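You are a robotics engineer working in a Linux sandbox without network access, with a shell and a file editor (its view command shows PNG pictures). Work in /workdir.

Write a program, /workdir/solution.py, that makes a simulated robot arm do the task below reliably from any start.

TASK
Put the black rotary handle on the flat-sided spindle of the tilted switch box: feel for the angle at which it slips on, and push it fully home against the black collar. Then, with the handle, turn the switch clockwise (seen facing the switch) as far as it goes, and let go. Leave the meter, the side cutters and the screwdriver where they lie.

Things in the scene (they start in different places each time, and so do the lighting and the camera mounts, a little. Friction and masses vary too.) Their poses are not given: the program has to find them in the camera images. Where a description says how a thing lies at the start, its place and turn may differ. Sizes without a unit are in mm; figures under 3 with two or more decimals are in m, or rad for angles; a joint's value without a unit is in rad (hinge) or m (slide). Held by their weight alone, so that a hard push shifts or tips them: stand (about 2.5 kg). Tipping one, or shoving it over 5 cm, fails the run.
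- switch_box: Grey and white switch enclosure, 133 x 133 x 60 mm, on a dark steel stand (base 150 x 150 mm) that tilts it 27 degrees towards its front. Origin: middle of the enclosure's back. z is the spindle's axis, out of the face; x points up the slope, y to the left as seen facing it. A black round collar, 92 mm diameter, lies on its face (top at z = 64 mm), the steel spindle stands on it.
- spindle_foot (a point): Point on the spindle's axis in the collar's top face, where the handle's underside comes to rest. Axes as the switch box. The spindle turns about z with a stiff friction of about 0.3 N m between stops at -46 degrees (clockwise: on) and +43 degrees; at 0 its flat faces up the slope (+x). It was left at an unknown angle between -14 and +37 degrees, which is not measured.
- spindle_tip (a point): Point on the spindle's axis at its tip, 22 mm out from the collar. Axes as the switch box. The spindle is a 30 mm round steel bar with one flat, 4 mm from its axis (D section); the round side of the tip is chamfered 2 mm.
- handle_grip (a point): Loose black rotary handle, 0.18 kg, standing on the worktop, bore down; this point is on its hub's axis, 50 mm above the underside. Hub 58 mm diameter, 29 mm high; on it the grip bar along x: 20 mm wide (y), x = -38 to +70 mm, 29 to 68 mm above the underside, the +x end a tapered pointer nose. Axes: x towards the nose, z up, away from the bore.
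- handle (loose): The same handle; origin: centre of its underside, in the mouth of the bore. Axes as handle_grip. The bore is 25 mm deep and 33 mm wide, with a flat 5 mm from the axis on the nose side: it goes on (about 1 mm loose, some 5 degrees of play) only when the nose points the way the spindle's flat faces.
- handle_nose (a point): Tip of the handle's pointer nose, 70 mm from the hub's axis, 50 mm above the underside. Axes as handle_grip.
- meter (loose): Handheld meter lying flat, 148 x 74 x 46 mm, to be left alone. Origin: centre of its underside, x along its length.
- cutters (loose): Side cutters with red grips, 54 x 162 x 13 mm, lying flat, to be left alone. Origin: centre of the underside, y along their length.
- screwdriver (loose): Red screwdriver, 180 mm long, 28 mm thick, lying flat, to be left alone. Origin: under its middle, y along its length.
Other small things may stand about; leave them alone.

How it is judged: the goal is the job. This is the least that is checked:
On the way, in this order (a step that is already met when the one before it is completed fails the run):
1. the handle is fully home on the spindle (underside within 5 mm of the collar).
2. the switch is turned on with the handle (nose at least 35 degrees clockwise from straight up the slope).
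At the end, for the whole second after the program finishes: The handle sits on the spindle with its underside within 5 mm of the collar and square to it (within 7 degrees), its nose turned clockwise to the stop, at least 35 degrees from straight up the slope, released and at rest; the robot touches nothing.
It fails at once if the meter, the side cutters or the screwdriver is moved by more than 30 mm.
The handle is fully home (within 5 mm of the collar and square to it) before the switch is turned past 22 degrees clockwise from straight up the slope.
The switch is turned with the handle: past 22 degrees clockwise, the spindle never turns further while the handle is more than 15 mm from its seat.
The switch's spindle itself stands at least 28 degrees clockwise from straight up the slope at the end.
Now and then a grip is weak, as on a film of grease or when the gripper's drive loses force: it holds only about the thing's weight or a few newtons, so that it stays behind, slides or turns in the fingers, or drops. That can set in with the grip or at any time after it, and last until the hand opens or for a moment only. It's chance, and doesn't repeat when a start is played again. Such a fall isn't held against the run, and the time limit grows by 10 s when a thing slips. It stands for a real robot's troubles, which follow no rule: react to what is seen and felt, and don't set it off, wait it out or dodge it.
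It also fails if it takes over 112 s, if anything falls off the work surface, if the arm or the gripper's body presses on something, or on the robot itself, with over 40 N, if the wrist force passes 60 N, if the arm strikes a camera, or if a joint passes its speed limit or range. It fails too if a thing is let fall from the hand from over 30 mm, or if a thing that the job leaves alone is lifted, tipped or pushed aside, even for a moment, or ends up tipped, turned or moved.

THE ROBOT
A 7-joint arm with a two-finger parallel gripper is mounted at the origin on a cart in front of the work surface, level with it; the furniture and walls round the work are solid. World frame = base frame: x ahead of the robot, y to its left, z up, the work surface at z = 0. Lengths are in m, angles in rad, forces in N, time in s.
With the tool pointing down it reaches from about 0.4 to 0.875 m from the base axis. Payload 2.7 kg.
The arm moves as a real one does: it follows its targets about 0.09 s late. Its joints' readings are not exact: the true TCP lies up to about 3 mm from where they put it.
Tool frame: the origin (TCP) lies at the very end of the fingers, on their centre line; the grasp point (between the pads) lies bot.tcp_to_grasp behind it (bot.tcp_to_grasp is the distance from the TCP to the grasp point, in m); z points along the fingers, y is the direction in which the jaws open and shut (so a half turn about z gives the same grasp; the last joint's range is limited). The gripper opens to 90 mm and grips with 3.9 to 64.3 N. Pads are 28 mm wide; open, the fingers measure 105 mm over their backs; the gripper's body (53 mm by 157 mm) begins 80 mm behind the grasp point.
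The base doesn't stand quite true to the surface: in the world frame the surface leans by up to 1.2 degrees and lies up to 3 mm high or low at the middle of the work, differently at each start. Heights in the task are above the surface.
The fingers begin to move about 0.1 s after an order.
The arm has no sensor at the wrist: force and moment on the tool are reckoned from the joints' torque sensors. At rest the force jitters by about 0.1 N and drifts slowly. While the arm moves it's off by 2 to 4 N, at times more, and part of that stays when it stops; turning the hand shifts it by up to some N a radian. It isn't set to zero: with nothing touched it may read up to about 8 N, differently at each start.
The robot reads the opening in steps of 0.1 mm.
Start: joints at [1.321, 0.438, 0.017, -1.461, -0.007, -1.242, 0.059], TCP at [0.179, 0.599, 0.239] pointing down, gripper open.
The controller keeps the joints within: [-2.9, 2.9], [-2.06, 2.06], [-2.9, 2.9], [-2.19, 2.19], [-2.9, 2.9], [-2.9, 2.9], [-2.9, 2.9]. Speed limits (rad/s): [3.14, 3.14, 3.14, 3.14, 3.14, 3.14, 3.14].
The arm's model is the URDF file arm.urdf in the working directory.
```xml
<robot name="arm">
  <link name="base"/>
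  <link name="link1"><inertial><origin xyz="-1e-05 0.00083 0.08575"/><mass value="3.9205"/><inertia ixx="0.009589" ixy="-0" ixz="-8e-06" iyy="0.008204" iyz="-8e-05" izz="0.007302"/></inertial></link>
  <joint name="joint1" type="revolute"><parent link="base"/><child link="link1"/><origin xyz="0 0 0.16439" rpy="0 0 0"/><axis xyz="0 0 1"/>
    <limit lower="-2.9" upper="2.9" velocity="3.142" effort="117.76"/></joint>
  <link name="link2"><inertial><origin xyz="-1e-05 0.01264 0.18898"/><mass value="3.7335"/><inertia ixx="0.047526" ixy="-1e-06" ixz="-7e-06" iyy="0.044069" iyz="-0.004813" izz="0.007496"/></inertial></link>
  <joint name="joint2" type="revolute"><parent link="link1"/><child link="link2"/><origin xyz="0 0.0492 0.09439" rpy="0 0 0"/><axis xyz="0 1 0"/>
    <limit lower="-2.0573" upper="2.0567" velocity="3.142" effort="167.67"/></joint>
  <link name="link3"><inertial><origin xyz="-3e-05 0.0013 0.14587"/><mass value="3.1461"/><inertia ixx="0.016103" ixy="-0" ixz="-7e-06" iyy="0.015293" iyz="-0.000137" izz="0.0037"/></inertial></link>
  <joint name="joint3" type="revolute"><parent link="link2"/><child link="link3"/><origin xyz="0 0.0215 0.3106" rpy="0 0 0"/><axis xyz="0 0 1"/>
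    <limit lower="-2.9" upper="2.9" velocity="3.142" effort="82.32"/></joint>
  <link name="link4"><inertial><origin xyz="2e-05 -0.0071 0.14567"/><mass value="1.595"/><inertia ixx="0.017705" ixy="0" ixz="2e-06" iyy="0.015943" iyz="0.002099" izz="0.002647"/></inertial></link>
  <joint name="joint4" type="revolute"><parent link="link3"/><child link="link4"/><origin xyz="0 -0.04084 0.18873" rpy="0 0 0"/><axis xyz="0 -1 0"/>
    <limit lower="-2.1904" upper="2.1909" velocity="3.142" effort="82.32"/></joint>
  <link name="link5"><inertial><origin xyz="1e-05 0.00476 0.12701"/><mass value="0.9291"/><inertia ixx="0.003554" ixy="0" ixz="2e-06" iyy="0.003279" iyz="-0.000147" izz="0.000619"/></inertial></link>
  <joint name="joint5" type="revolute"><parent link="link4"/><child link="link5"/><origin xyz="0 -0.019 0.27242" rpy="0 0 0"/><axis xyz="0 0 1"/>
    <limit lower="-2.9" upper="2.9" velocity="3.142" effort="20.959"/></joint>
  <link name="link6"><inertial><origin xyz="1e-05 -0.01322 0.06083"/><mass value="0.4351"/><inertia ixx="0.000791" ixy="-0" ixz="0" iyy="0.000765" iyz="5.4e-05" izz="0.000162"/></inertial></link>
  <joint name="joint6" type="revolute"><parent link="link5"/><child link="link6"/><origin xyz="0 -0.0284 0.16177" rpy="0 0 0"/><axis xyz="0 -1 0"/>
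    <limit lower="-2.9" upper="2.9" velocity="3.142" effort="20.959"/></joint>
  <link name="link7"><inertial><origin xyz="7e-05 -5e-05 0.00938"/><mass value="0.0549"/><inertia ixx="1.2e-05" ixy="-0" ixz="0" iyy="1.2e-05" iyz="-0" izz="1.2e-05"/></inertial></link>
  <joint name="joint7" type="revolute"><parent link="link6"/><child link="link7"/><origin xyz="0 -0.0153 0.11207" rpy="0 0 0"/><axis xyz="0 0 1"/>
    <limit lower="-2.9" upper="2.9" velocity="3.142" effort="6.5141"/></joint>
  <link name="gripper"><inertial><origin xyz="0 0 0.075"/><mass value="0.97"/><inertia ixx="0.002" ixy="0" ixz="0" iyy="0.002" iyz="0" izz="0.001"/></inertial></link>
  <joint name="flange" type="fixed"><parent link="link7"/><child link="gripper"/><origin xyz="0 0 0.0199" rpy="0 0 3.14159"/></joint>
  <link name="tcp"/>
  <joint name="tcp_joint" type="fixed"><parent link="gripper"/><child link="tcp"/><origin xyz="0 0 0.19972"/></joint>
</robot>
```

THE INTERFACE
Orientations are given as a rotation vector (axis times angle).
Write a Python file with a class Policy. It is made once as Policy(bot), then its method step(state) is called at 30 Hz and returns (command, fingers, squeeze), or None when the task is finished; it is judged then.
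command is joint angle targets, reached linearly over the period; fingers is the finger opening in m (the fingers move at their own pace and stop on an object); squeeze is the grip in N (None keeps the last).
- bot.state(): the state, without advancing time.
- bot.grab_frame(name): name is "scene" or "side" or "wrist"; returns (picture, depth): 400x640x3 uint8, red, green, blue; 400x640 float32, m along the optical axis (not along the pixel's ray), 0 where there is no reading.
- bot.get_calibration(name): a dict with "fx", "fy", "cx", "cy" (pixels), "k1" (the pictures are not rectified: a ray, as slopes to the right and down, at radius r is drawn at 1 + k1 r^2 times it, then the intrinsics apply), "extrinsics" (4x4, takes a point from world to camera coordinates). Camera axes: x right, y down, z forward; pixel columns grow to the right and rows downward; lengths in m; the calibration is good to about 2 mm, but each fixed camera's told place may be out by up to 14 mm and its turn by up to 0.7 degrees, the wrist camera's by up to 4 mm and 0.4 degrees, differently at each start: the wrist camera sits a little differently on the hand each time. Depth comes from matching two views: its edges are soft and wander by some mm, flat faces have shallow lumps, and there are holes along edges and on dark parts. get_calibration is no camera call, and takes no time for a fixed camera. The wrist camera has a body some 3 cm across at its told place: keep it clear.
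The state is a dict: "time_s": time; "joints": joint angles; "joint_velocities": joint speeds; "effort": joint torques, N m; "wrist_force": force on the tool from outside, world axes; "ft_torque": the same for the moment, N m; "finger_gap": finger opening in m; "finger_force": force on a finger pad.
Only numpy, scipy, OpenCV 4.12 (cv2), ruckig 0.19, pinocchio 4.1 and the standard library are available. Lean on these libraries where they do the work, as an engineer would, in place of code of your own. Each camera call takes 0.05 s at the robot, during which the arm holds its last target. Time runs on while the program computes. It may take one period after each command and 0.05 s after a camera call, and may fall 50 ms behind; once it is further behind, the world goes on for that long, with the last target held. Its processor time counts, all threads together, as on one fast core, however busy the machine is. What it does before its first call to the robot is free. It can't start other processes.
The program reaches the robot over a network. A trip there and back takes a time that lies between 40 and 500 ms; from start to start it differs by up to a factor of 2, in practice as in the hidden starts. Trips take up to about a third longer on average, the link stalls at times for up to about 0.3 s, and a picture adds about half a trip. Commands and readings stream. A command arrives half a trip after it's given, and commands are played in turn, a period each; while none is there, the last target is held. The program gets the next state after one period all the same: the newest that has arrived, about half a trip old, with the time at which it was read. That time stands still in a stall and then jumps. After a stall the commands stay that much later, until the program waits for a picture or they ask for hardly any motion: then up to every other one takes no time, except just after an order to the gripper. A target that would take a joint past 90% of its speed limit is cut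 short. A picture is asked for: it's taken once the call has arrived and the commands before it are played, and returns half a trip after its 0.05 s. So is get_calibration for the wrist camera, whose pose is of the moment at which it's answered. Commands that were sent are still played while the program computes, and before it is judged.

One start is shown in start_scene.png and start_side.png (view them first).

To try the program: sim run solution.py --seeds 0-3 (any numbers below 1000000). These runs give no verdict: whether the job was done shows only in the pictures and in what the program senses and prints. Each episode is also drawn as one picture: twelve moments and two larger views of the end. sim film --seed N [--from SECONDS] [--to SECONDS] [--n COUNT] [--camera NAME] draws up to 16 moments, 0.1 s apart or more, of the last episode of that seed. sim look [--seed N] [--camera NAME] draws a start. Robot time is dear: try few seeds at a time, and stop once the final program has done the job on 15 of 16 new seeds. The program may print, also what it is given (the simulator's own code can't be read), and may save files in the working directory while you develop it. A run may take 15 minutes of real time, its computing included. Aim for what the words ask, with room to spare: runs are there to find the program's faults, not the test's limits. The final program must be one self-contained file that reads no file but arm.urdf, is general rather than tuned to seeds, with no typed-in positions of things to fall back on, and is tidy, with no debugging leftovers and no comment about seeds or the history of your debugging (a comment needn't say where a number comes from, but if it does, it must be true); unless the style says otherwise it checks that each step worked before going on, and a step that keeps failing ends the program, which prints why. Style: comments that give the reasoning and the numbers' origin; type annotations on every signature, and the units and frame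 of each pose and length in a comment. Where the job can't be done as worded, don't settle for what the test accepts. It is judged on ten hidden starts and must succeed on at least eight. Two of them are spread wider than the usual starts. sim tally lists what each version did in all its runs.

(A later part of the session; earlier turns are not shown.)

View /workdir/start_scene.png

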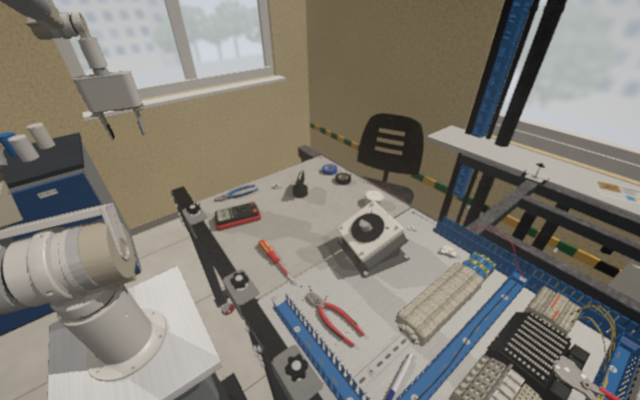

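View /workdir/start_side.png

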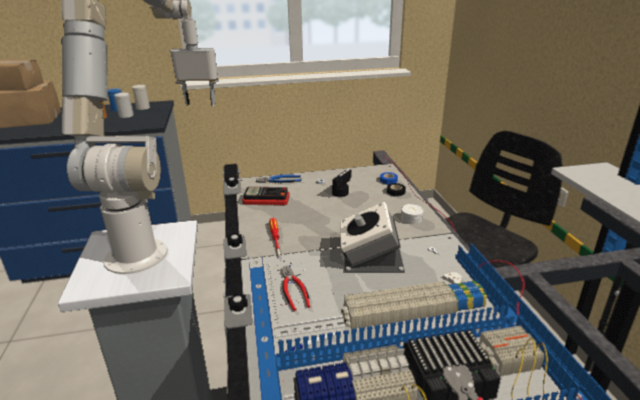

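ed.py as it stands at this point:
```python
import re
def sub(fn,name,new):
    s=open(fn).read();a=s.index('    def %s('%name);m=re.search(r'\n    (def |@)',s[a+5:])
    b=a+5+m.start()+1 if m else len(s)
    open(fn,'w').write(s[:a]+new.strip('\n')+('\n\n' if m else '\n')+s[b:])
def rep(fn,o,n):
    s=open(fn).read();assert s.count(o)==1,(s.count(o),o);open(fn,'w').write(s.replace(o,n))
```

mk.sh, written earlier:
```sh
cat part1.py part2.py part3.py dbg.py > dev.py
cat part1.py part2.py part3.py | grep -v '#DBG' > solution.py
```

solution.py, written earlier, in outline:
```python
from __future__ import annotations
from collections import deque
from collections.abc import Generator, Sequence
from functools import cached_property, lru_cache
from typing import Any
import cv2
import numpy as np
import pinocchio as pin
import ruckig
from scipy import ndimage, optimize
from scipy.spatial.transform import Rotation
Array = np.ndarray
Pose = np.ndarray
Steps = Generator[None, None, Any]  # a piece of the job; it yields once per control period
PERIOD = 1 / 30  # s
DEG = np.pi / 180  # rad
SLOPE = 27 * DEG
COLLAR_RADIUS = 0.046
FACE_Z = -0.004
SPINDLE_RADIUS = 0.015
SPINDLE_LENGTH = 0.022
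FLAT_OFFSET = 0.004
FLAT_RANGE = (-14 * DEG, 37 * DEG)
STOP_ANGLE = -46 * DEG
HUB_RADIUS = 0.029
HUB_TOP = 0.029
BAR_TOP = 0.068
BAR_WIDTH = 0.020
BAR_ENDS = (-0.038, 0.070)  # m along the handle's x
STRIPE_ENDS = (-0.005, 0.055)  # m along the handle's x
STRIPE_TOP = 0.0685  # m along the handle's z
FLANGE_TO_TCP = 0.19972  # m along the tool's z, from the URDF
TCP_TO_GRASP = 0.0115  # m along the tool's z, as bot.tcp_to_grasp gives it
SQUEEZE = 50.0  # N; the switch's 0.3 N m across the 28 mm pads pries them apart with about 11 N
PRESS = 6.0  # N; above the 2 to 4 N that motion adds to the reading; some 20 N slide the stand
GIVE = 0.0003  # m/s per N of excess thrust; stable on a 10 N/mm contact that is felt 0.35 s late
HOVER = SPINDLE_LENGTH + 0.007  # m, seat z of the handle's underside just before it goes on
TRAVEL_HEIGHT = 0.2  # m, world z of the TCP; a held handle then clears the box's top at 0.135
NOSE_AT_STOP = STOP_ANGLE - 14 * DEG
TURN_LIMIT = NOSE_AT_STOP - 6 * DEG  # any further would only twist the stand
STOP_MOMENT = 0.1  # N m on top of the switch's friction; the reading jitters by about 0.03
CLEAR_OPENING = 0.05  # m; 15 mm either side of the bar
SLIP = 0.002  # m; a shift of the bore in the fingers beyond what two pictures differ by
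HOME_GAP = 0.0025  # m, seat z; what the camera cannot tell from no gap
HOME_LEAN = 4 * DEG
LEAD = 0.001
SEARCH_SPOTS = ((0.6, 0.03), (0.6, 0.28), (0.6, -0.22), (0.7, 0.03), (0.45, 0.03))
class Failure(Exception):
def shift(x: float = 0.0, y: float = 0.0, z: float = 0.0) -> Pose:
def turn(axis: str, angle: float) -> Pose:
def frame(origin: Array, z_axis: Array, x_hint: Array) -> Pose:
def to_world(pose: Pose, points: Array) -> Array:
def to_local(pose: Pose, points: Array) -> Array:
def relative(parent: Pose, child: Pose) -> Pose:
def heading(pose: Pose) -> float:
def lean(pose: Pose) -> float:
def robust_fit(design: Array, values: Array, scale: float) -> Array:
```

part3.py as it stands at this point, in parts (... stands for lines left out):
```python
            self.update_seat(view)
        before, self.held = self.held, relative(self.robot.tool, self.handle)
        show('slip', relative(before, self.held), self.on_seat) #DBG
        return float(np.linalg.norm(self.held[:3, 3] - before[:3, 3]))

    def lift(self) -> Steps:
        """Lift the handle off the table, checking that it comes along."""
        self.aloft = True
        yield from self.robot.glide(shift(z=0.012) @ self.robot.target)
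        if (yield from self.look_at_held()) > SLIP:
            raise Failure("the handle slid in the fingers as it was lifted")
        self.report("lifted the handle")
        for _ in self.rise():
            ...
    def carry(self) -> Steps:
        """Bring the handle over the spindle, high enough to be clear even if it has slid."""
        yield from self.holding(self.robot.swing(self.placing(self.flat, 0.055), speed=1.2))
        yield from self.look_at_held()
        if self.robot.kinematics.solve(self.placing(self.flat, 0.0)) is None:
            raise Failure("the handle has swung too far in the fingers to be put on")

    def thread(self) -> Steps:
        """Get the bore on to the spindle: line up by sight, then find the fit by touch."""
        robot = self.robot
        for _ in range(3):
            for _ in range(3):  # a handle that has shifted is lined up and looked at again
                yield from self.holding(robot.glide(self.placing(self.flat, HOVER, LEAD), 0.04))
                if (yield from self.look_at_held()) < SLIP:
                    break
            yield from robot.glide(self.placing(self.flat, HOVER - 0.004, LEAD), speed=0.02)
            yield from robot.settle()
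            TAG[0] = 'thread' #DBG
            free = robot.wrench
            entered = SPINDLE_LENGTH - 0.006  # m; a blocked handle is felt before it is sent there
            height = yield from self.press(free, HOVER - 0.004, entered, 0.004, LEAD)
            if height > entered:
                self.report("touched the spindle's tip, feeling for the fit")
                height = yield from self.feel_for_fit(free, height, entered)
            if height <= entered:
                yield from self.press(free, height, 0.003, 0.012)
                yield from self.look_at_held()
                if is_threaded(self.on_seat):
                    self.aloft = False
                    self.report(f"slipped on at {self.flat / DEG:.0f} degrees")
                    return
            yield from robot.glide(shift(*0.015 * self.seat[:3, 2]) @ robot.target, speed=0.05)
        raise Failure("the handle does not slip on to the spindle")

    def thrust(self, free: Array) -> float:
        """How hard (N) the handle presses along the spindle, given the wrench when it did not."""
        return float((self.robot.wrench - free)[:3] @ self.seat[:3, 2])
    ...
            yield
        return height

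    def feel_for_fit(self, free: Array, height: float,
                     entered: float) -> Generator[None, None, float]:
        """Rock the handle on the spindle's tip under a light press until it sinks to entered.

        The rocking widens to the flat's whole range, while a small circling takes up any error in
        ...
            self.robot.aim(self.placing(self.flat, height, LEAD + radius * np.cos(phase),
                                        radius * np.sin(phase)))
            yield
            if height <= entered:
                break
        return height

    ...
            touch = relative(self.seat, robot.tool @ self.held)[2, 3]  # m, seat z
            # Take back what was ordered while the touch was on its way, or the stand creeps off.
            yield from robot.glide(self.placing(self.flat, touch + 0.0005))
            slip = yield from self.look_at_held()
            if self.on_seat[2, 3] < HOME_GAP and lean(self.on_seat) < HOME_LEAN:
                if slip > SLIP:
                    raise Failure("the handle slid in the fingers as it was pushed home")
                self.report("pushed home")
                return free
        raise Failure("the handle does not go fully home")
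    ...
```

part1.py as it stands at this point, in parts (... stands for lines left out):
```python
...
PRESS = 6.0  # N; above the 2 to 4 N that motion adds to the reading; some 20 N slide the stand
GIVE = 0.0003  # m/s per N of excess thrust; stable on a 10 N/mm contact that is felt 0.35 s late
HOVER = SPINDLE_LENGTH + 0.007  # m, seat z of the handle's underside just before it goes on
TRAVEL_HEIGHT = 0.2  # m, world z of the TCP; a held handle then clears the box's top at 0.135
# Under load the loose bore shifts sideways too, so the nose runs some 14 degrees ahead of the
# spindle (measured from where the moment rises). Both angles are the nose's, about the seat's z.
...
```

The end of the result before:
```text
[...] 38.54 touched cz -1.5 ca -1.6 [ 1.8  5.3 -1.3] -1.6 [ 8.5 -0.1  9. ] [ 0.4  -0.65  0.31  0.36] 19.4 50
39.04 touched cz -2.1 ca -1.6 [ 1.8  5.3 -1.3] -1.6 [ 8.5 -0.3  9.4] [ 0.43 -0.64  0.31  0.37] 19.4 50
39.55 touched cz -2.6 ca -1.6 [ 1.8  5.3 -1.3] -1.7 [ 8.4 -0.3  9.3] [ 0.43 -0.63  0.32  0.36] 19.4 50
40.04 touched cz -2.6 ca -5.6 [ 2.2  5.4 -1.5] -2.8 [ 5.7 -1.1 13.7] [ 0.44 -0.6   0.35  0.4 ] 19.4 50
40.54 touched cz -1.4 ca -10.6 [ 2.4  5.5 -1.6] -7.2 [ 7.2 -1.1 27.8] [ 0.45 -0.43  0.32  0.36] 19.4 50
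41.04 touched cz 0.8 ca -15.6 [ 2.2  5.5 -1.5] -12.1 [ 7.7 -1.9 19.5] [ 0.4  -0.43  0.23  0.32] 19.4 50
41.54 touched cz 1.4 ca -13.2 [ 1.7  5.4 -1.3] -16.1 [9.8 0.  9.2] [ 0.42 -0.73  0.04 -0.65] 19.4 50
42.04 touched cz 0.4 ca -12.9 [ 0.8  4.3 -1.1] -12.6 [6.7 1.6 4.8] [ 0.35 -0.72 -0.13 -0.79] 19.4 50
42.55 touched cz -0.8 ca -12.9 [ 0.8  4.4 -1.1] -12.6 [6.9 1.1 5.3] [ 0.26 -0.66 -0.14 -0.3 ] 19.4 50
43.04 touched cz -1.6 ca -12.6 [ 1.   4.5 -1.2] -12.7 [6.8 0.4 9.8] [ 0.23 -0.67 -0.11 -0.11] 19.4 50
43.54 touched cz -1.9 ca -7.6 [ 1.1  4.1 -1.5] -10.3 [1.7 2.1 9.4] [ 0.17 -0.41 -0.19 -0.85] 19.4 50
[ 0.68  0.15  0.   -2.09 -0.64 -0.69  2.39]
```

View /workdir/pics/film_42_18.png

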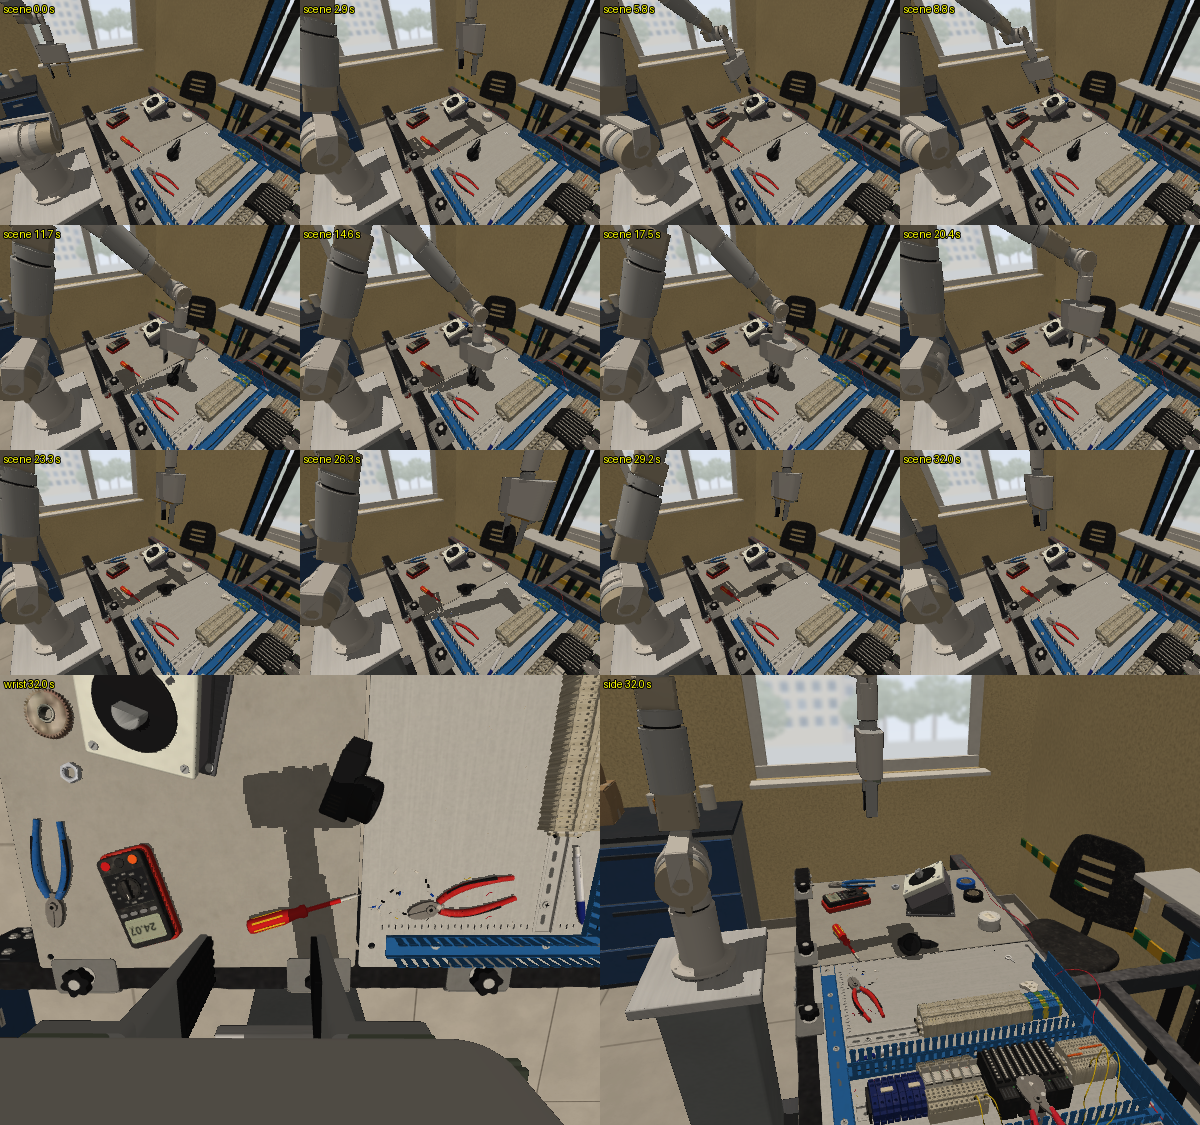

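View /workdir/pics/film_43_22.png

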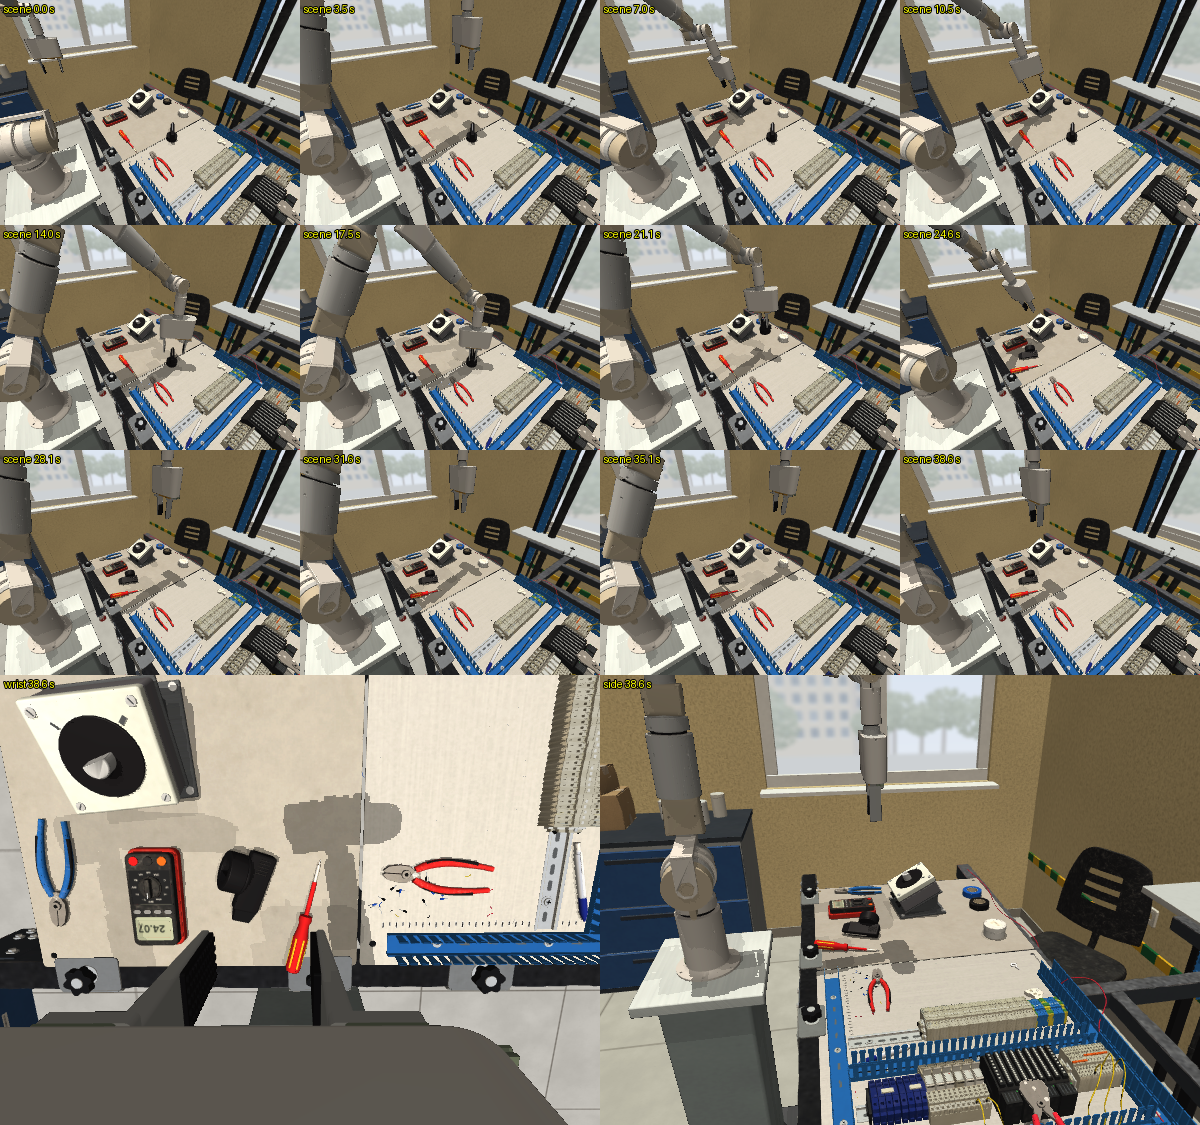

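```bash
cd /workdir; python3 - <<'E'
from ed import *
P='part3.py'
sub(P,'thread','''
    def thread(self) -> Steps:
        """Get the bore on to the spindle: line up by sight, then find the fit by touch."""
        robot = self.robot
        for _ in range(3):
            for _ in range(3):  # a handle that has shifted is lined up and looked at again
                yield from self.holding(robot.glide(self.placing(self.flat, HOVER, LEAD), 0.04))
                if (yield from self.look_at_held()) < SLIP:
                    break
            height = SPINDLE_LENGTH + 0.003  # m, seat z
            yield from robot.glide(self.placing(self.flat, height, LEAD), speed=0.02)
            yield from robot.settle()
            TAG[0] = 'thread' #DBG
            free = robot.wrench
            height = yield from self.press(free, height, ENTERED, 0.004, LEAD)
            # Rocking is of no use if the handle has moved in the fingers instead.
            if height > ENTERED and (yield from self.look_at_held()) < SLIP:
                self.report("touched the spindle's tip, feeling for the fit")
                height = yield from self.feel_for_fit(free, height)
            if height <= ENTERED:
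                yield from self.press(free, height, 0.003, 0.012)
            yield from self.look_at_held()
            if is_threaded(self.on_seat):
                self.report(f"slipped on at {self.flat / DEG:.0f} degrees")
                return
            yield from robot.glide(shift(*0.015 * self.seat[:3, 2]) @ robot.target, speed=0.05)
        raise Failure("the handle does not slip on to the spindle")
''')
rep(P,'''    def feel_for_fit(self, free: Array, height: float,
                     entered: float) -> Generator[None, None, float]:
        """Rock the handle on the spindle's tip under a light press until it sinks to entered.''','''    def feel_for_fit(self, free: Array, height: float) -> Generator[None, None, float]:
        """Rock the handle on the spindle's tip under a light press until it sinks on.''')
rep(P,'''            if height <= entered:
                break
''','''            if height <= ENTERED:
                # It went on at the edge of the play, where it would bind: rock 5 degrees further.
                self.flat = float(np.interp(clock + 0.5, times, turns))
                yield from self.robot.glide(self.placing(self.flat, height), 0.01, 20 * DEG)
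                break
''')
rep('part1.py',"TRAVEL_HEIGHT =","ENTERED = SPINDLE_LENGTH - 0.006  # m, seat z; a blocked handle is felt before it is sent this low\nTRAVEL_HEIGHT =")
rep(P,'''        return float(np.linalg.norm(self.held[:3, 3] - before[:3, 3]))
''','''        moved = float(np.linalg.norm(self.held[:3, 3] - before[:3, 3]))
        if is_threaded(self.on_seat):
            self.aloft = False
            if moved > SLIP:  # the spindle holds it, so a fresh grip is easily had
                raise Failure("the handle slid in the fingers on the spindle")
        return moved
''')
rep(P,'''            slip = yield from self.look_at_held()
''','''            yield from self.look_at_held()
''')
rep(P,'''                if slip > SLIP:
                    raise Failure("the handle slid in the fingers as it was pushed home")
''','')
E
sh mk.sh; cat > mock.py <<'E'
import solution as S, numpy as np, io, contextlib, sys
from solution import shift,turn,DEG,relative,to_world,to_local
from multiprocessing import Pool
K=S.Kinematics()
def one(seed):
    r=np.random.default_rng(seed);sg=r.choice([-1,1])
    while 1:
        b=np.array([r.uniform(.49,.72),sg*r.uniform(.05,.3)]);h=np.array([r.uniform(.47,.76),-sg*r.uniform(.03,.32)])
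        if np.linalg.norm(b-h)>.2:break
    yb=r.uniform(-35,35);yh=r.uniform(-180,180);fl=r.uniform(-14,37)*DEG
    seat=shift(*b,.1)@turn('z',yb*DEG)@turn('y',-27*DEG);W={'h':shift(*h)@turn('z',yh*DEG),'q':np.array([1.321,.438,.017,-1.461,-.007,-1.242,.059]),'t':0,'g':.09,'held':None}
    class B:
        def state(s):
            z=relative(seat,W['h'])[:3,3];f=seat[:3,2]*max(0,-z[2])*1e4 if np.linalg.norm(z)<.02 else np.array([0,0,max(0,-W['h'][2,3])*1e4])
            return dict(time_s=W['t'],joints=W['q'],joint_velocities=np.zeros(7),wrist_force=f,ft_torque=np.zeros(3),finger_gap=W['g'],finger_force=50*(W['held'] is not None))
        def get_calibration(s,n):return dict(extrinsics=np.eye(4))
        def grab_frame(s,n):return 0,0
    S.View=lambda*a:0;S.find_table=lambda v:np.eye(4);S.spot_seat=S.measure_seat=lambda*a:seat;S.spot_handle=S.measure_handle=lambda*a:W['h'];S.measure_flat=lambda*a:fl
    o=io.StringIO();p=S.Policy(B());vm=0;cl=1;ch=1;zmin=1
    tp=np.array([(x,y,z) for x in(-.027,.027) for y in(-.079,0,.079) for z in(-.091,-.15)]+[(x,y,0) for x in(-.014,.014) for y in (-.052,.052)]+[(.09,.02,-.165)])
    hp=np.array([(.029*np.cos(a),.029*np.sin(a),0) for a in range(7)]+[(.07,0,.029)])
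    def d(P):
        l=to_local(seat,P);return np.maximum(np.abs(l[:,:2]).max(1)-.0665,l[:,2]).min()
    with contextlib.redirect_stdout(o):
        while 1:
            W['t']+=1/30;c=p.step(B().state())
            if c is None:break
            vm=max(vm,abs(c[0]-W['q']).max()*30);W['q']=c[0];T=K.forward(c[0]);W['g']=max(c[1],.02)
            if c[1]>0:W['held']=None
            elif W['held'] is None:W['held']=relative(T,W['h'])
            else:W['h']=T@W['held']
            cl=min(cl,d(to_world(T,tp)))
            if np.hypot(*relative(seat,W['h'])[:2,3])>.01 and W['h'][2,3]>.02:ch=min(ch,d(to_world(W['h'],hp)))
    t=o.getvalue()
    return seed,np.round([*b,yb,*h,yh],2).tolist(),round(W['t']),round(vm,2),round(cl,3),round(ch,3),'round' in t,[l for l in t.split('\n') if 'recov' in l or 'giving' in l][:1],'done' in t
if __name__=='__main__':
    R=Pool(4).map(one,range(400))
    for x in R:
        if x[7] or x[4]<.02 or x[5]<.03:print(x)
    print(sum(x[8] for x in R),'round',sum(x[6] for x in R),max(x[2] for x in R),max(x[3] for x in R),min(x[4] for x in R),min(x[5] for x in R))
E
OMP_NUM_THREADS=1 OPENBLAS_NUM_THREADS=1 python3 mock.py | sed 's/np.float64//g'
```

```text
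(3, [0.54, 0.25, -4.68, 0.64, -0.06, -7.54], 35, (1.49), (0.035), (0.019), False, [], True)
(6, [0.57, -0.14, 9.29, 0.58, 0.32, 62.76], 35, (1.5), (0.035), (0.024), False, [], True)
(8, [0.72, 0.13, -7.62, 0.7, -0.28, -22.36], 35, (1.49), (0.035), (0.029), False, [], True)
(9, [0.56, -0.2, 29.08, 0.7, 0.24, 129.74], 36, (1.49), (0.034), (0.012), False, [], True)
(10, [0.54, 0.26, -25.49, 0.51, -0.18, 68.05], 39, (1.49), (0.035), (0.013), False, [], True)
(11, [0.6, -0.2, 29.97, 0.48, 0.07, -154.65], 40, (1.5), (0.035), (0.022), False, [], True)
(14, [0.57, -0.23, 3.39, 0.72, 0.22, 94.43], 36, (1.49), (0.035), (0.017), False, [], True)
(16, [0.59, 0.07, -33.48, 0.57, -0.21, 134.87], 40, (1.49), (0.035), (0.014), False, [], True)
(17, [0.53, 0.19, -7.99, 0.58, -0.09, -25.86], 36, (1.5), (0.035), (0.021), False, [], True)
(20, [0.6, 0.08, -29.99, 0.62, -0.15, -144.37], 38, (1.49), (0.035), (0.015), False, [], True)
(21, [0.63, -0.23, 33.66, 0.5, 0.21, -27.57], 37, (1.5), (0.035), (0.015), False, [], True)
(24, [0.58, -0.19, 4.88, 0.62, 0.19, 134.68], 35, (1.49), (0.035), (0.025), False, [], True)
(25, [0.53, 0.3, -19.2, 0.7, -0.07, 96.06], 39, (1.48), (0.031), (0.01), False, [], True)
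(26, [0.54, 0.07, 3.38, 0.68, -0.27, 48.35], 35, (1.5), (0.035), (0.025), False, [], True)
(27, [0.56, -0.08, 20.28, 0.56, 0.3, -176.39], 35, (1.5), (0.035), (0.018), False, [], True)
(29, [0.61, 0.18, -33.55, 0.55, -0.07, -38.22], 36, (1.5), (0.035), (0.02), False, [], True)
(30, [0.59, -0.07, 25.73, 0.64, 0.26, -62.48], 37, (1.49), (0.035), (0.014), False, [], True)
(31, [0.51, 0.22, -32.22, 0.61, -0.23, -161.56], 51, (1.5), (0.035), (0.009), False, ['[ 32.3 s] recovering: the arm cannot follow the path'], False)
(34, [0.69, -0.11, 20.2, 0.66, 0.17, 137.06], 35, (1.48), (0.035), (0.025), False, [], True)
(36, [0.58, -0.27, 0.78, 0.59, 0.23, 12.75], 37, (1.49), (0.035), (0.029), False, [], True)
(41, [0.67, 0.08, -10.52, 0.71, -0.28, 4.11], 36, (1.49), (0.035), (0.021), False, [], True)
(42, [0.59, -0.26, 33.29, 0.67, 0.06, 94.01], 35, (1.49), (0.035), (0.008), False, [], True)
(43, [0.5, 0.06, -19.27, 0.71, -0.2, 90.65], 75, (1.5), (0.063), (0.126), True, ['[ 23.4 s] recovering: no grip lets the arm reach both the handle and the switch'], False)
(44, [0.55, 0.15, 25.01, 0.75, -0.08, -121.3], 38, (1.5), (0.035), (0.028), False, [], True)
(46, [0.51, 0.12, -29.05, 0.65, -0.3, 46.52], 75, (1.5), (0.057), (0.202), True, ['[ 23.3 s] recovering: no grip lets the arm reach both the handle and the switch'], False)
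(48, [0.63, -0.18, 25.42, 0.67, 0.22, 32.34], 36, (1.5), (0.035), (0.009), False, [], True)
(53, [0.66, 0.13, 11.65, 0.74, -0.06, 114.93], 36, (1.5), (0.035), (0.026), False, [], True)
(54, [0.59, -0.22, 30.21, 0.51, 0.3, -9.16], 38, (1.5), (0.03), (0.012), False, [], True)
(56, [0.49, -0.3, -18.51, 0.68, 0.19, 38.39], 35, (1.48), (0.035), (0.028), False, [], True)
(60, [0.5, -0.06, 3.54, 0.76, 0.28, 168.55], 37, (1.47), (0.035), (0.014), False, [], True)
(61, [0.67, -0.22, 34.81, 0.68, 0.16, 179.31], 36, (1.49), (0.035), (0.007), False, [], True)
(62, [0.66, -0.25, 29.83, 0.55, 0.23, 4.91], 38, (1.5), (0.035), (0.015), False, [], True)
(64, [0.61, 0.07, -29.08, 0.56, -0.28, 174.73], 38, (1.5), (0.035), (0.018), False, [], True)
(67, [0.52, 0.18, -4.81, 0.56, -0.2, -69.01], 36, (1.49), (0.035), (0.025), False, [], True)
(68, [0.69, -0.22, 13.5, 0.65, 0.31, -133.11], 40, (1.49), (0.035), (0.019), False, [], True)
(69, [0.61, -0.27, 22.17, 0.68, 0.17, 16.07], 36, (1.49), (0.033), (0.009), False, [], True)
(70, [0.66, 0.13, -2.93, 0.75, -0.24, -105.28], 36, (1.49), (0.035), (0.023), False, [], True)
(71, [0.61, 0.24, -31.8, 0.65, -0.09, 8.34], 36, (1.49), (0.031), (0.009), False, [], True)
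(72, [0.49, 0.11, -13.27, 0.5, -0.24, 26.39], 74, (1.5), (0.065), (0.222), True, ['[ 22.4 s] recovering: no grip lets the arm reach both the handle and the switch'], False)
(73, [0.56, 0.12, -32.76, 0.76, -0.09, 127.69], 39, (1.5), (0.035), (0.016), False, [], True)
(74, [0.61, -0.22, 1.72, 0.66, 0.19, -178.57], 36, (1.49), (0.035), (0.026), False, [], True)
(80, [0.49, 0.06, -19.32, 0.64, -0.2, 49.73], 73, (1.5), (0.058), (0.103), True, ['[ 22.1 s] recovering: no grip lets the arm reach both the handle and the switch'], False)
(81, [0.54, -0.28, 0.21, 0.65, 0.16, -12.47], 36, (1.5), (0.035), (0.021), False, [], True)
(83, [0.5, 0.21, -17.67, 0.56, -0.13, 139.68], 76, (1.49), (0.06), (0.166), True, ['[ 25.1 s] recovering: no grip lets the arm reach both the handle and the switch'], False)
(88, [0.65, 0.22, -26.44, 0.67, -0.22, -117.78], 36, (1.5), (0.035), (0.015), False, [], True)
(90, [0.65, 0.18, -26.22, 0.59, -0.23, 71.94], 38, (1.5), (0.035), (0.018), False, [], True)
(93, [0.61, 0.16, -31.03, 0.6, -0.22, 169.93], 37, (1.49), (0.033), (0.01), False, [], True)
(97, [0.59, -0.18, 17.26, 0.75, 0.08, -168.01], 39, (1.49), (0.029), (0.002), False, [], True)
(99, [0.62, 0.18, 4.78, 0.75, -0.21, -76.76], 36, (1.5), (0.035), (0.025), False, [], True)
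(101, [0.57, -0.25, 29.59, 0.64, 0.12, 132.96], 35, (1.48), (0.035), (0.007), False, [], True)
(103, [0.54, 0.1, -27.75, 0.72, -0.28, -75.93], 74, (1.49), (0.063), (0.179), True, ['[ 22.8 s] recovering: no grip lets the arm reach both the handle and the switch'], False)
(106, [0.5, 0.08, -25.28, 0.6, -0.31, -62.78], 74, (1.5), (0.06), (0.212), True, ['[ 22.7 s] recovering: no grip lets the arm reach both the handle and the switch'], False)
(108, [0.51, -0.17, 8.28, 0.73, 0.16, 11.78], 36, (1.49), (0.035), (0.021), False, [], True)
(109, [0.68, 0.24, -21.38, 0.57, -0.2, -125.48], 36, (1.49), (0.035), (0.027), False, [], True)
(113, [0.52, -0.09, 34.92, 0.65, 0.16, -1.18], 36, (1.49), (0.035), (0.013), False, [], True)
(114, [0.52, -0.16, 10.17, 0.67, 0.21, -23.43], 37, (1.49), (0.035), (0.017), False, [], True)
(115, [0.63, 0.19, -26.75, 0.71, -0.03, 45.23], 37, (1.49), (0.035), (0.011), False, [], True)
(116, [0.69, -0.29, 6.88, 0.75, 0.18, -71.94], 38, (1.5), (0.035), (0.021), False, [], True)
(120, [0.5, -0.11, 4.38, 0.66, 0.2, 15.57], 35, (1.49), (0.035), (0.022), False, [], True)
(121, [0.56, -0.26, 20.51, 0.64, 0.2, -19.98], 37, (1.49), (0.03), (0.009), False, [], True)
(123, [0.68, -0.28, 27.29, 0.55, 0.27, 4.67], 36, (1.5), (0.034), (0.016), False, [], True)
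(127, [0.54, 0.12, 5.99, 0.73, -0.12, 165.52], 38, (1.5), (0.035), (0.012), False, [], True)
(130, [0.51, 0.13, -3.05, 0.59, -0.25, -176.59], 37, (1.5), (0.035), (0.005), False, [], True)
(131, [0.63, -0.18, 33.99, 0.51, 0.05, 141.3], 35, (1.49), (0.035), (0.029), False, [], True)
(133, [0.61, 0.14, -18.34, 0.64, -0.2, 116.2], 39, (1.49), (0.035), (0.019), False, [], True)
(135, [0.55, -0.28, -22.09, 0.76, 0.09, 147.16], 36, (1.49), (0.035), (0.028), False, [], True)
(136, [0.51, 0.08, 0.43, 0.58, -0.27, 160.41], 38, (1.5), (0.035), (0.009), False, [], True)
(137, [0.55, -0.16, -1.71, 0.65, 0.17, 24.7], 35, (1.5), (0.035), (0.023), False, [], True)
(142, [0.51, -0.21, 28.58, 0.75, 0.25, -97.94], 39, (1.5), (0.033), (0.013), False, [], True)
(146, [0.58, 0.16, -23.88, 0.57, -0.29, -139.57], 37, (1.49), (0.035), (0.016), False, [], True)
(148, [0.62, -0.23, 31.09, 0.66, 0.14, 129.56], 35, (1.5), (0.035), (0.01), False, [], True)
(151, [0.57, 0.23, -1.47, 0.67, -0.17, -177.53], 39, (1.5), (0.035), (0.022), False, [], True)
(155, [0.68, -0.14, 15.72, 0.66, 0.1, -104.03], 40, (1.49), (0.035), (0.027), False, [], True)
(156, [0.66, 0.28, -29.01, 0.68, -0.09, 163.78], 40, (1.5), (0.034), (0.003), False, [], True)
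(158, [0.67, -0.2, 33.99, 0.64, 0.25, -55.08], 40, (1.5), (0.029), (0.009), False, [], True)
(162, [0.54, 0.21, 6.63, 0.71, -0.03, -93.06], 36, (1.5), (0.035), (0.019), False, [], True)
(163, [0.5, -0.19, 0.21, 0.7, 0.1, -47.23], 36, (1.5), (0.035), (0.02), False, [], True)
(165, [0.62, 0.24, -26.72, 0.74, -0.28, -139.38], 38, (1.5), (0.035), (0.014), False, [], True)
(168, [0.5, -0.25, -10.65, 0.7, 0.2, -146.57], 39, (1.49), (0.035), (0.021), False, [], True)
(169, [0.67, 0.17, -20.71, 0.68, -0.09, 101.83], 38, (1.5), (0.035), (0.018), False, [], True)
(175, [0.56, 0.25, -12.27, 0.54, -0.1, 76.77], 38, (1.5), (0.035), (0.027), False, [], True)
(176, [0.52, -0.28, -9.81, 0.72, 0.27, 115.15], 35, (1.5), (0.035), (0.022), False, [], True)
(177, [0.56, 0.2, -23.23, 0.63, -0.27, 103.92], 39, (1.5), (0.032), (0.012), False, [], True)
(178, [0.5, 0.05, 6.62, 0.69, -0.11, 109.3], 36, (1.5), (0.035), (0.017), False, [], True)
(179, [0.71, 0.29, -25.07, 0.51, -0.24, -64.55], 37, (1.49), (0.035), (0.026), False, [], True)
(182, [0.56, 0.17, -14.66, 0.56, -0.26, 25.63], 36, (1.49), (0.035), (0.02), False, [], True)
(186, [0.64, -0.27, 31.8, 0.68, 0.21, -87.63], 39, (1.49), (0.026), (0.006), False, [], True)
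(190, [0.51, -0.3, 27.26, 0.66, 0.2, 41.23], 35, (1.5), (0.031), (0.007), False, [], True)
(198, [0.68, -0.07, 28.05, 0.64, 0.26, -14.88], 36, (1.5), (0.035), (0.019), False, [], True)
(199, [0.63, -0.07, 34.85, 0.51, 0.19, -87.54], 38, (1.5), (0.035), (0.026), False, [], True)
(201, [0.61, -0.17, 1.38, 0.64, 0.23, -125.5], 39, (1.5), (0.035), (0.028), False, [], True)
(202, [0.59, -0.25, -4.19, 0.67, 0.12, 22.86], 36, (1.49), (0.035), (0.029), False, [], True)
(203, [0.69, -0.2, 26.89, 0.6, 0.24, -112.51], 39, (1.49), (0.035), (0.019), False, [], True)
(205, [0.54, 0.26, -25.53, 0.53, -0.15, -13.47], 36, (1.49), (0.032), (0.013), False, [], True)
(206, [0.58, 0.3, -27.52, 0.56, -0.29, 125.3], 40, (1.5), (0.028), (0.009), False, [], True)
(207, [0.6, -0.27, -1.43, 0.64, 0.27, 123.06], 35, (1.49), (0.035), (0.029), False, [], True)
(210, [0.62, -0.15, 8.68, 0.6, 0.26, -70.72], 39, (1.5), (0.035), (0.026), False, [], True)
(211, [0.58, -0.1, 34.66, 0.66, 0.12, 154.65], 35, (1.49), (0.035), (0.011), False, [], True)
(213, [0.65, -0.15, 23.47, 0.58, 0.14, 124.69], 34, (1.47), (0.035), (0.026), False, [], True)
(214, [0.59, -0.06, 22.86, 0.73, 0.17, 166.81], 35, (1.49), (0.035), (0.015), False, [], True)
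(215, [0.5, 0.3, -29.56, 0.72, -0.18, -16.16], 61, (1.5), (0.032), (0.01), False, ['[ 32.6 s] recovering: the arm cannot follow the path'], False)
(218, [0.63, 0.25, -16.82, 0.65, -0.08, -105.03], 36, (1.5), (0.035), (0.02), False, [], True)
(219, [0.56, -0.25, 22.12, 0.76, 0.09, -165.29], 40, (1.49), (0.022), (0.002), False, [], True)
(220, [0.53, 0.27, 18.21, 0.74, -0.13, 31.04], 36, (1.5), (0.035), (0.028), False, [], True)
(221, [0.55, -0.28, 26.46, 0.66, 0.12, -72.13], 38, (1.48), (0.028), (0.007), False, [], True)
(226, [0.65, 0.29, -27.48, 0.71, -0.21, -15.14], 36, (1.49), (0.033), (0.011), False, [], True)
(228, [0.59, 0.18, -12.74, 0.55, -0.25, -35.96], 37, (1.49), (0.035), (0.027), False, [], True)
(233, [0.6, -0.27, -1.53, 0.71, 0.26, -22.23], 37, (1.49), (0.035), (0.021), False, [], True)
(234, [0.59, -0.12, 18.1, 0.56, 0.18, 128.07], 34, (1.49), (0.035), (0.028), False, [], True)
(235, [0.51, 0.07, -10.41, 0.5, -0.29, 121.2], 76, (1.5), (0.062), (0.215), True, ['[ 24.2 s] recovering: no grip lets the arm reach both the handle and the switch'], False)
(236, [0.56, 0.28, 6.81, 0.68, -0.15, -140.28], 38, (1.5), (0.035), (0.027), False, [], True)
(237, [0.51, 0.1, -29.13, 0.7, -0.27, -163.24], 76, (1.49), (0.062), (0.18), True, ['[ 25.0 s] recovering: no grip lets the arm reach both the handle and the switch'], False)
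(239, [0.55, 0.23, -17.47, 0.59, -0.29, -53.99], 36, (1.49), (0.035), (0.014), False, [], True)
(240, [0.49, 0.11, -30.44, 0.59, -0.18, -93.79], 75, (1.49), (0.056), (0.107), True, ['[ 23.5 s] recovering: no grip lets the arm reach both the handle and the switch'], False)
(241, [0.57, -0.23, 1.32, 0.59, 0.09, -154.03], 40, (1.49), (0.035), (0.027), False, [], True)
(243, [0.69, 0.26, -12.05, 0.74, -0.11, -34.55], 36, (1.5), (0.035), (0.021), False, [], True)
(244, [0.59, 0.13, -32.92, 0.66, -0.1, -25.51], 36, (1.49), (0.035), (0.011), False, [], True)
(246, [0.56, 0.25, -20.07, 0.68, -0.25, 122.72], 40, (1.49), (0.03), (0.012), False, [], True)
(248, [0.66, 0.06, -11.75, 0.69, -0.25, 129.85], 38, (1.49), (0.035), (0.021), False, [], True)
(255, [0.6, -0.24, 11.22, 0.64, 0.2, -130.84], 41, (1.5), (0.035), (0.017), False, [], True)
(257, [0.68, 0.19, -10.86, 0.74, -0.31, 177.44], 38, (1.5), (0.035), (0.019), False, [], True)
(259, [0.61, -0.21, 24.09, 0.66, 0.12, -137.95], 41, (1.5), (0.035), (0.011), False, [], True)
(260, [0.65, 0.23, -30.04, 0.5, -0.18, 1.22], 37, (1.5), (0.035), (0.022), False, [], True)
(261, [0.62, -0.27, 18.65, 0.52, 0.25, -58.81], 39, (1.5), (0.035), (0.02), False, [], True)
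(262, [0.63, 0.27, -31.91, 0.7, -0.29, -59.42], 37, (1.49), (0.034), (0.007), False, [], True)
(263, [0.52, 0.07, -24.02, 0.64, -0.12, -34.27], 74, (1.49), (0.052), (0.05), True, ['[ 22.3 s] recovering: no grip lets the arm reach both the handle and the switch'], False)
(265, [0.51, 0.25, -22.36, 0.68, -0.26, -165.61], 37, (1.5), (0.035), (0.013), False, [], True)
(269, [0.59, 0.11, 25.27, 0.73, -0.07, -102.52], 38, (1.5), (0.035), (0.028), False, [], True)
(272, [0.57, -0.21, 31.62, 0.67, 0.1, -53.59], 39, (1.49), (0.03), (0.008), False, [], True)
(273, [0.68, -0.22, 22.05, 0.72, 0.31, 128.15], 35, (1.5), (0.035), (0.014), False, [], True)
(274, [0.54, 0.17, 10.41, 0.72, -0.2, -162.63], 39, (1.49), (0.035), (0.023), False, [], True)
(276, [0.5, 0.13, -12.72, 0.72, -0.07, -19.8], 74, (1.5), (0.061), (0.096), True, ['[ 22.2 s] recovering: no grip lets the arm reach both the handle and the switch'], False)
(284, [0.49, -0.2, 6.42, 0.74, 0.13, 56.64], 35, (1.48), (0.035), (0.02), False, [], True)
(289, [0.51, 0.12, -1.52, 0.53, -0.29, -127.85], 35, (1.5), (0.035), (0.028), False, [], True)
(292, [0.65, 0.23, -17.0, 0.72, -0.1, 77.53], 38, (1.49), (0.035), (0.014), False, [], True)
(293, [0.68, -0.12, 28.69, 0.54, 0.3, -122.24], 40, (1.5), (0.035), (0.023), False, [], True)
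(295, [0.5, -0.29, -12.56, 0.73, 0.09, -23.97], 37, (1.49), (0.035), (0.021), False, [], True)
(297, [0.5, -0.27, 21.89, 0.62, 0.29, -99.98], 39, (1.5), (0.028), (0.008), False, [], True)
(298, [0.63, -0.16, 7.64, 0.74, 0.19, -159.4], 39, (1.49), (0.035), (0.002), False, [], True)
(299, [0.58, 0.06, 0.42, 0.68, -0.21, -158.48], 37, (1.5), (0.035), (0.024), False, [], True)
(300, [0.62, -0.14, 23.19, 0.54, 0.25, -7.99], 37, (1.5), (0.035), (0.022), False, [], True)
(301, [0.54, -0.14, 16.32, 0.74, 0.29, -144.56], 39, (1.5), (0.035), (0.017), False, [], True)
(302, [0.65, 0.3, -17.78, 0.63, -0.09, 73.97], 38, (1.49), (0.035), (0.022), False, [], True)
(307, [0.64, 0.21, -26.6, 0.73, -0.1, 31.56], 37, (1.48), (0.033), (0.01), False, [], True)
(308, [0.62, 0.26, -29.83, 0.62, -0.1, 139.1], 40, (1.5), (0.035), (0.012), False, [], True)
(309, [0.5, 0.3, 8.95, 0.65, -0.1, 10.05], 35, (1.5), (0.035), (0.024), False, [], True)
(311, [0.62, -0.21, 20.66, 0.67, 0.07, 176.21], 35, (1.5), (0.034), (0.01), False, [], True)
(316, [0.5, -0.29, 21.03, 0.62, 0.06, -41.14], 39, (1.49), (0.03), (0.007), False, [], True)
(317, [0.54, -0.3, -12.61, 0.7, 0.07, -141.06], 39, (1.49), (0.035), (0.023), False, [], True)
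(321, [0.7, -0.17, 28.04, 0.68, 0.19, 65.87], 34, (1.49), (0.035), (0.016), False, [], True)
(324, [0.63, -0.19, 23.59, 0.56, 0.2, -167.98], 36, (1.5), (0.035), (0.02), False, [], True)
(326, [0.61, -0.27, 12.3, 0.74, 0.16, -16.07], 37, (1.49), (0.035), (0.01), False, [], True)
(328, [0.58, -0.24, 10.05, 0.66, 0.27, -14.37], 38, (1.49), (0.035), (0.015), False, [], True)
(329, [0.55, 0.1, 14.86, 0.76, -0.16, 155.2], 37, (1.5), (0.035), (0.027), False, [], True)
(330, [0.7, 0.26, -20.55, 0.55, -0.28, -116.39], 36, (1.5), (0.035), (0.025), False, [], True)
(333, [0.68, -0.19, 8.35, 0.7, 0.31, 103.14], 35, (1.48), (0.035), (0.022), False, [], True)
(334, [0.57, 0.2, 27.49, 0.76, -0.05, 48.63], 35, (1.49), (0.035), (0.029), False, [], True)
(337, [0.56, -0.24, 10.05, 0.74, 0.21, 136.78], 36, (1.49), (0.035), (0.013), False, [], True)
(338, [0.71, 0.17, -23.46, 0.65, -0.28, 130.37], 39, (1.5), (0.035), (0.019), False, [], True)
(339, [0.7, -0.28, 5.81, 0.72, 0.09, -92.17], 38, (1.5), (0.035), (0.027), False, [], True)
(340, [0.62, -0.24, 5.63, 0.66, 0.31, 131.33], 35, (1.48), (0.035), (0.021), False, [], True)
(341, [0.6, 0.17, -14.28, 0.74, -0.05, 77.51], 38, (1.49), (0.035), (0.015), False, [], True)
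(344, [0.58, -0.29, 33.75, 0.58, 0.3, -24.37], 38, (1.49), (0.027), (0.006), False, [], True)
(345, [0.58, -0.25, 33.9, 0.52, 0.25, -169.98], 36, (1.5), (0.035), (0.011), False, [], True)
(349, [0.62, 0.25, -5.11, 0.54, -0.22, 164.66], 39, (1.49), (0.035), (0.025), False, [], True)
(350, [0.59, -0.18, 15.5, 0.66, 0.24, -35.58], 36, (1.49), (0.035), (0.013), False, [], True)
(351, [0.61, 0.09, -34.35, 0.63, -0.2, -116.37], 37, (1.49), (0.035), (0.013), False, [], True)
(354, [0.53, 0.1, -6.08, 0.75, -0.27, 117.33], 37, (1.49), (0.035), (0.01), False, [], True)
(356, [0.58, -0.21, 20.37, 0.55, 0.15, 79.66], 34, (1.5), (0.035), (0.021), False, [], True)
(357, [0.55, 0.08, -20.65, 0.76, -0.06, -75.42], 35, (1.5), (0.035), (0.018), False, [], True)
(358, [0.62, 0.16, -26.02, 0.66, -0.15, -121.75], 36, (1.5), (0.035), (0.015), False, [], True)
(359, [0.63, -0.15, 22.96, 0.75, 0.27, -84.22], 39, (1.49), (0.033), (0.012), False, [], True)
(360, [0.69, 0.27, -16.91, 0.65, -0.16, -40.2], 36, (1.49), (0.035), (0.023), False, [], True)
(368, [0.63, 0.2, -22.42, 0.62, -0.19, 80.2], 38, (1.49), (0.035), (0.018), False, [], True)
(370, [0.49, -0.13, -20.86, 0.67, 0.24, -164.38], 37, (1.5), (0.035), (0.016), False, [], True)
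(375, [0.7, -0.18, 29.02, 0.54, 0.23, -107.47], 41, (1.5), (0.035), (0.025), False, [], True)
(380, [0.5, 0.22, -17.75, 0.74, -0.23, 8.6], 74, (1.49), (0.06), (0.256), True, ['[ 22.7 s] recovering: no grip lets the arm reach both the handle and the switch'], False)
(381, [0.71, 0.27, -13.16, 0.64, -0.27, -22.3], 37, (1.5), (0.035), (0.025), False, [], True)
(386, [0.58, -0.24, 3.33, 0.67, 0.3, 90.57], 35, (1.49), (0.035), (0.02), False, [], True)
(387, [0.58, -0.16, -3.14, 0.71, 0.18, 142.69], 36, (1.5), (0.035), (0.02), False, [], True)
(388, [0.69, -0.25, 31.14, 0.53, 0.19, 81.17], 34, (1.49), (0.035), (0.02), False, [], True)
(389, [0.61, -0.16, 33.79, 0.66, 0.05, -175.48], 35, (1.49), (0.029), (-0.0), False, [], True)
(392, [0.59, 0.28, -27.98, 0.53, -0.2, 43.96], 38, (1.49), (0.034), (0.012), False, [], True)
(393, [0.56, 0.25, -5.44, 0.5, -0.31, 33.3], 37, (1.49), (0.035), (0.026), False, [], True)
(394, [0.51, -0.18, 10.38, 0.68, 0.25, -104.83], 38, (1.49), (0.035), (0.016), False, [], True)
(395, [0.64, -0.27, 14.97, 0.61, 0.27, 171.68], 35, (1.47), (0.035), (0.02), False, [], True)
(397, [0.67, 0.18, -18.73, 0.56, -0.25, -74.6], 37, (1.5), (0.035), (0.029), False, [], True)
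(398, [0.6, 0.16, -13.59, 0.63, -0.22, -103.7], 35, (1.49), (0.035), (0.021), False, [], True)
385 round 14 76 1.5 0.022 -0.0
```

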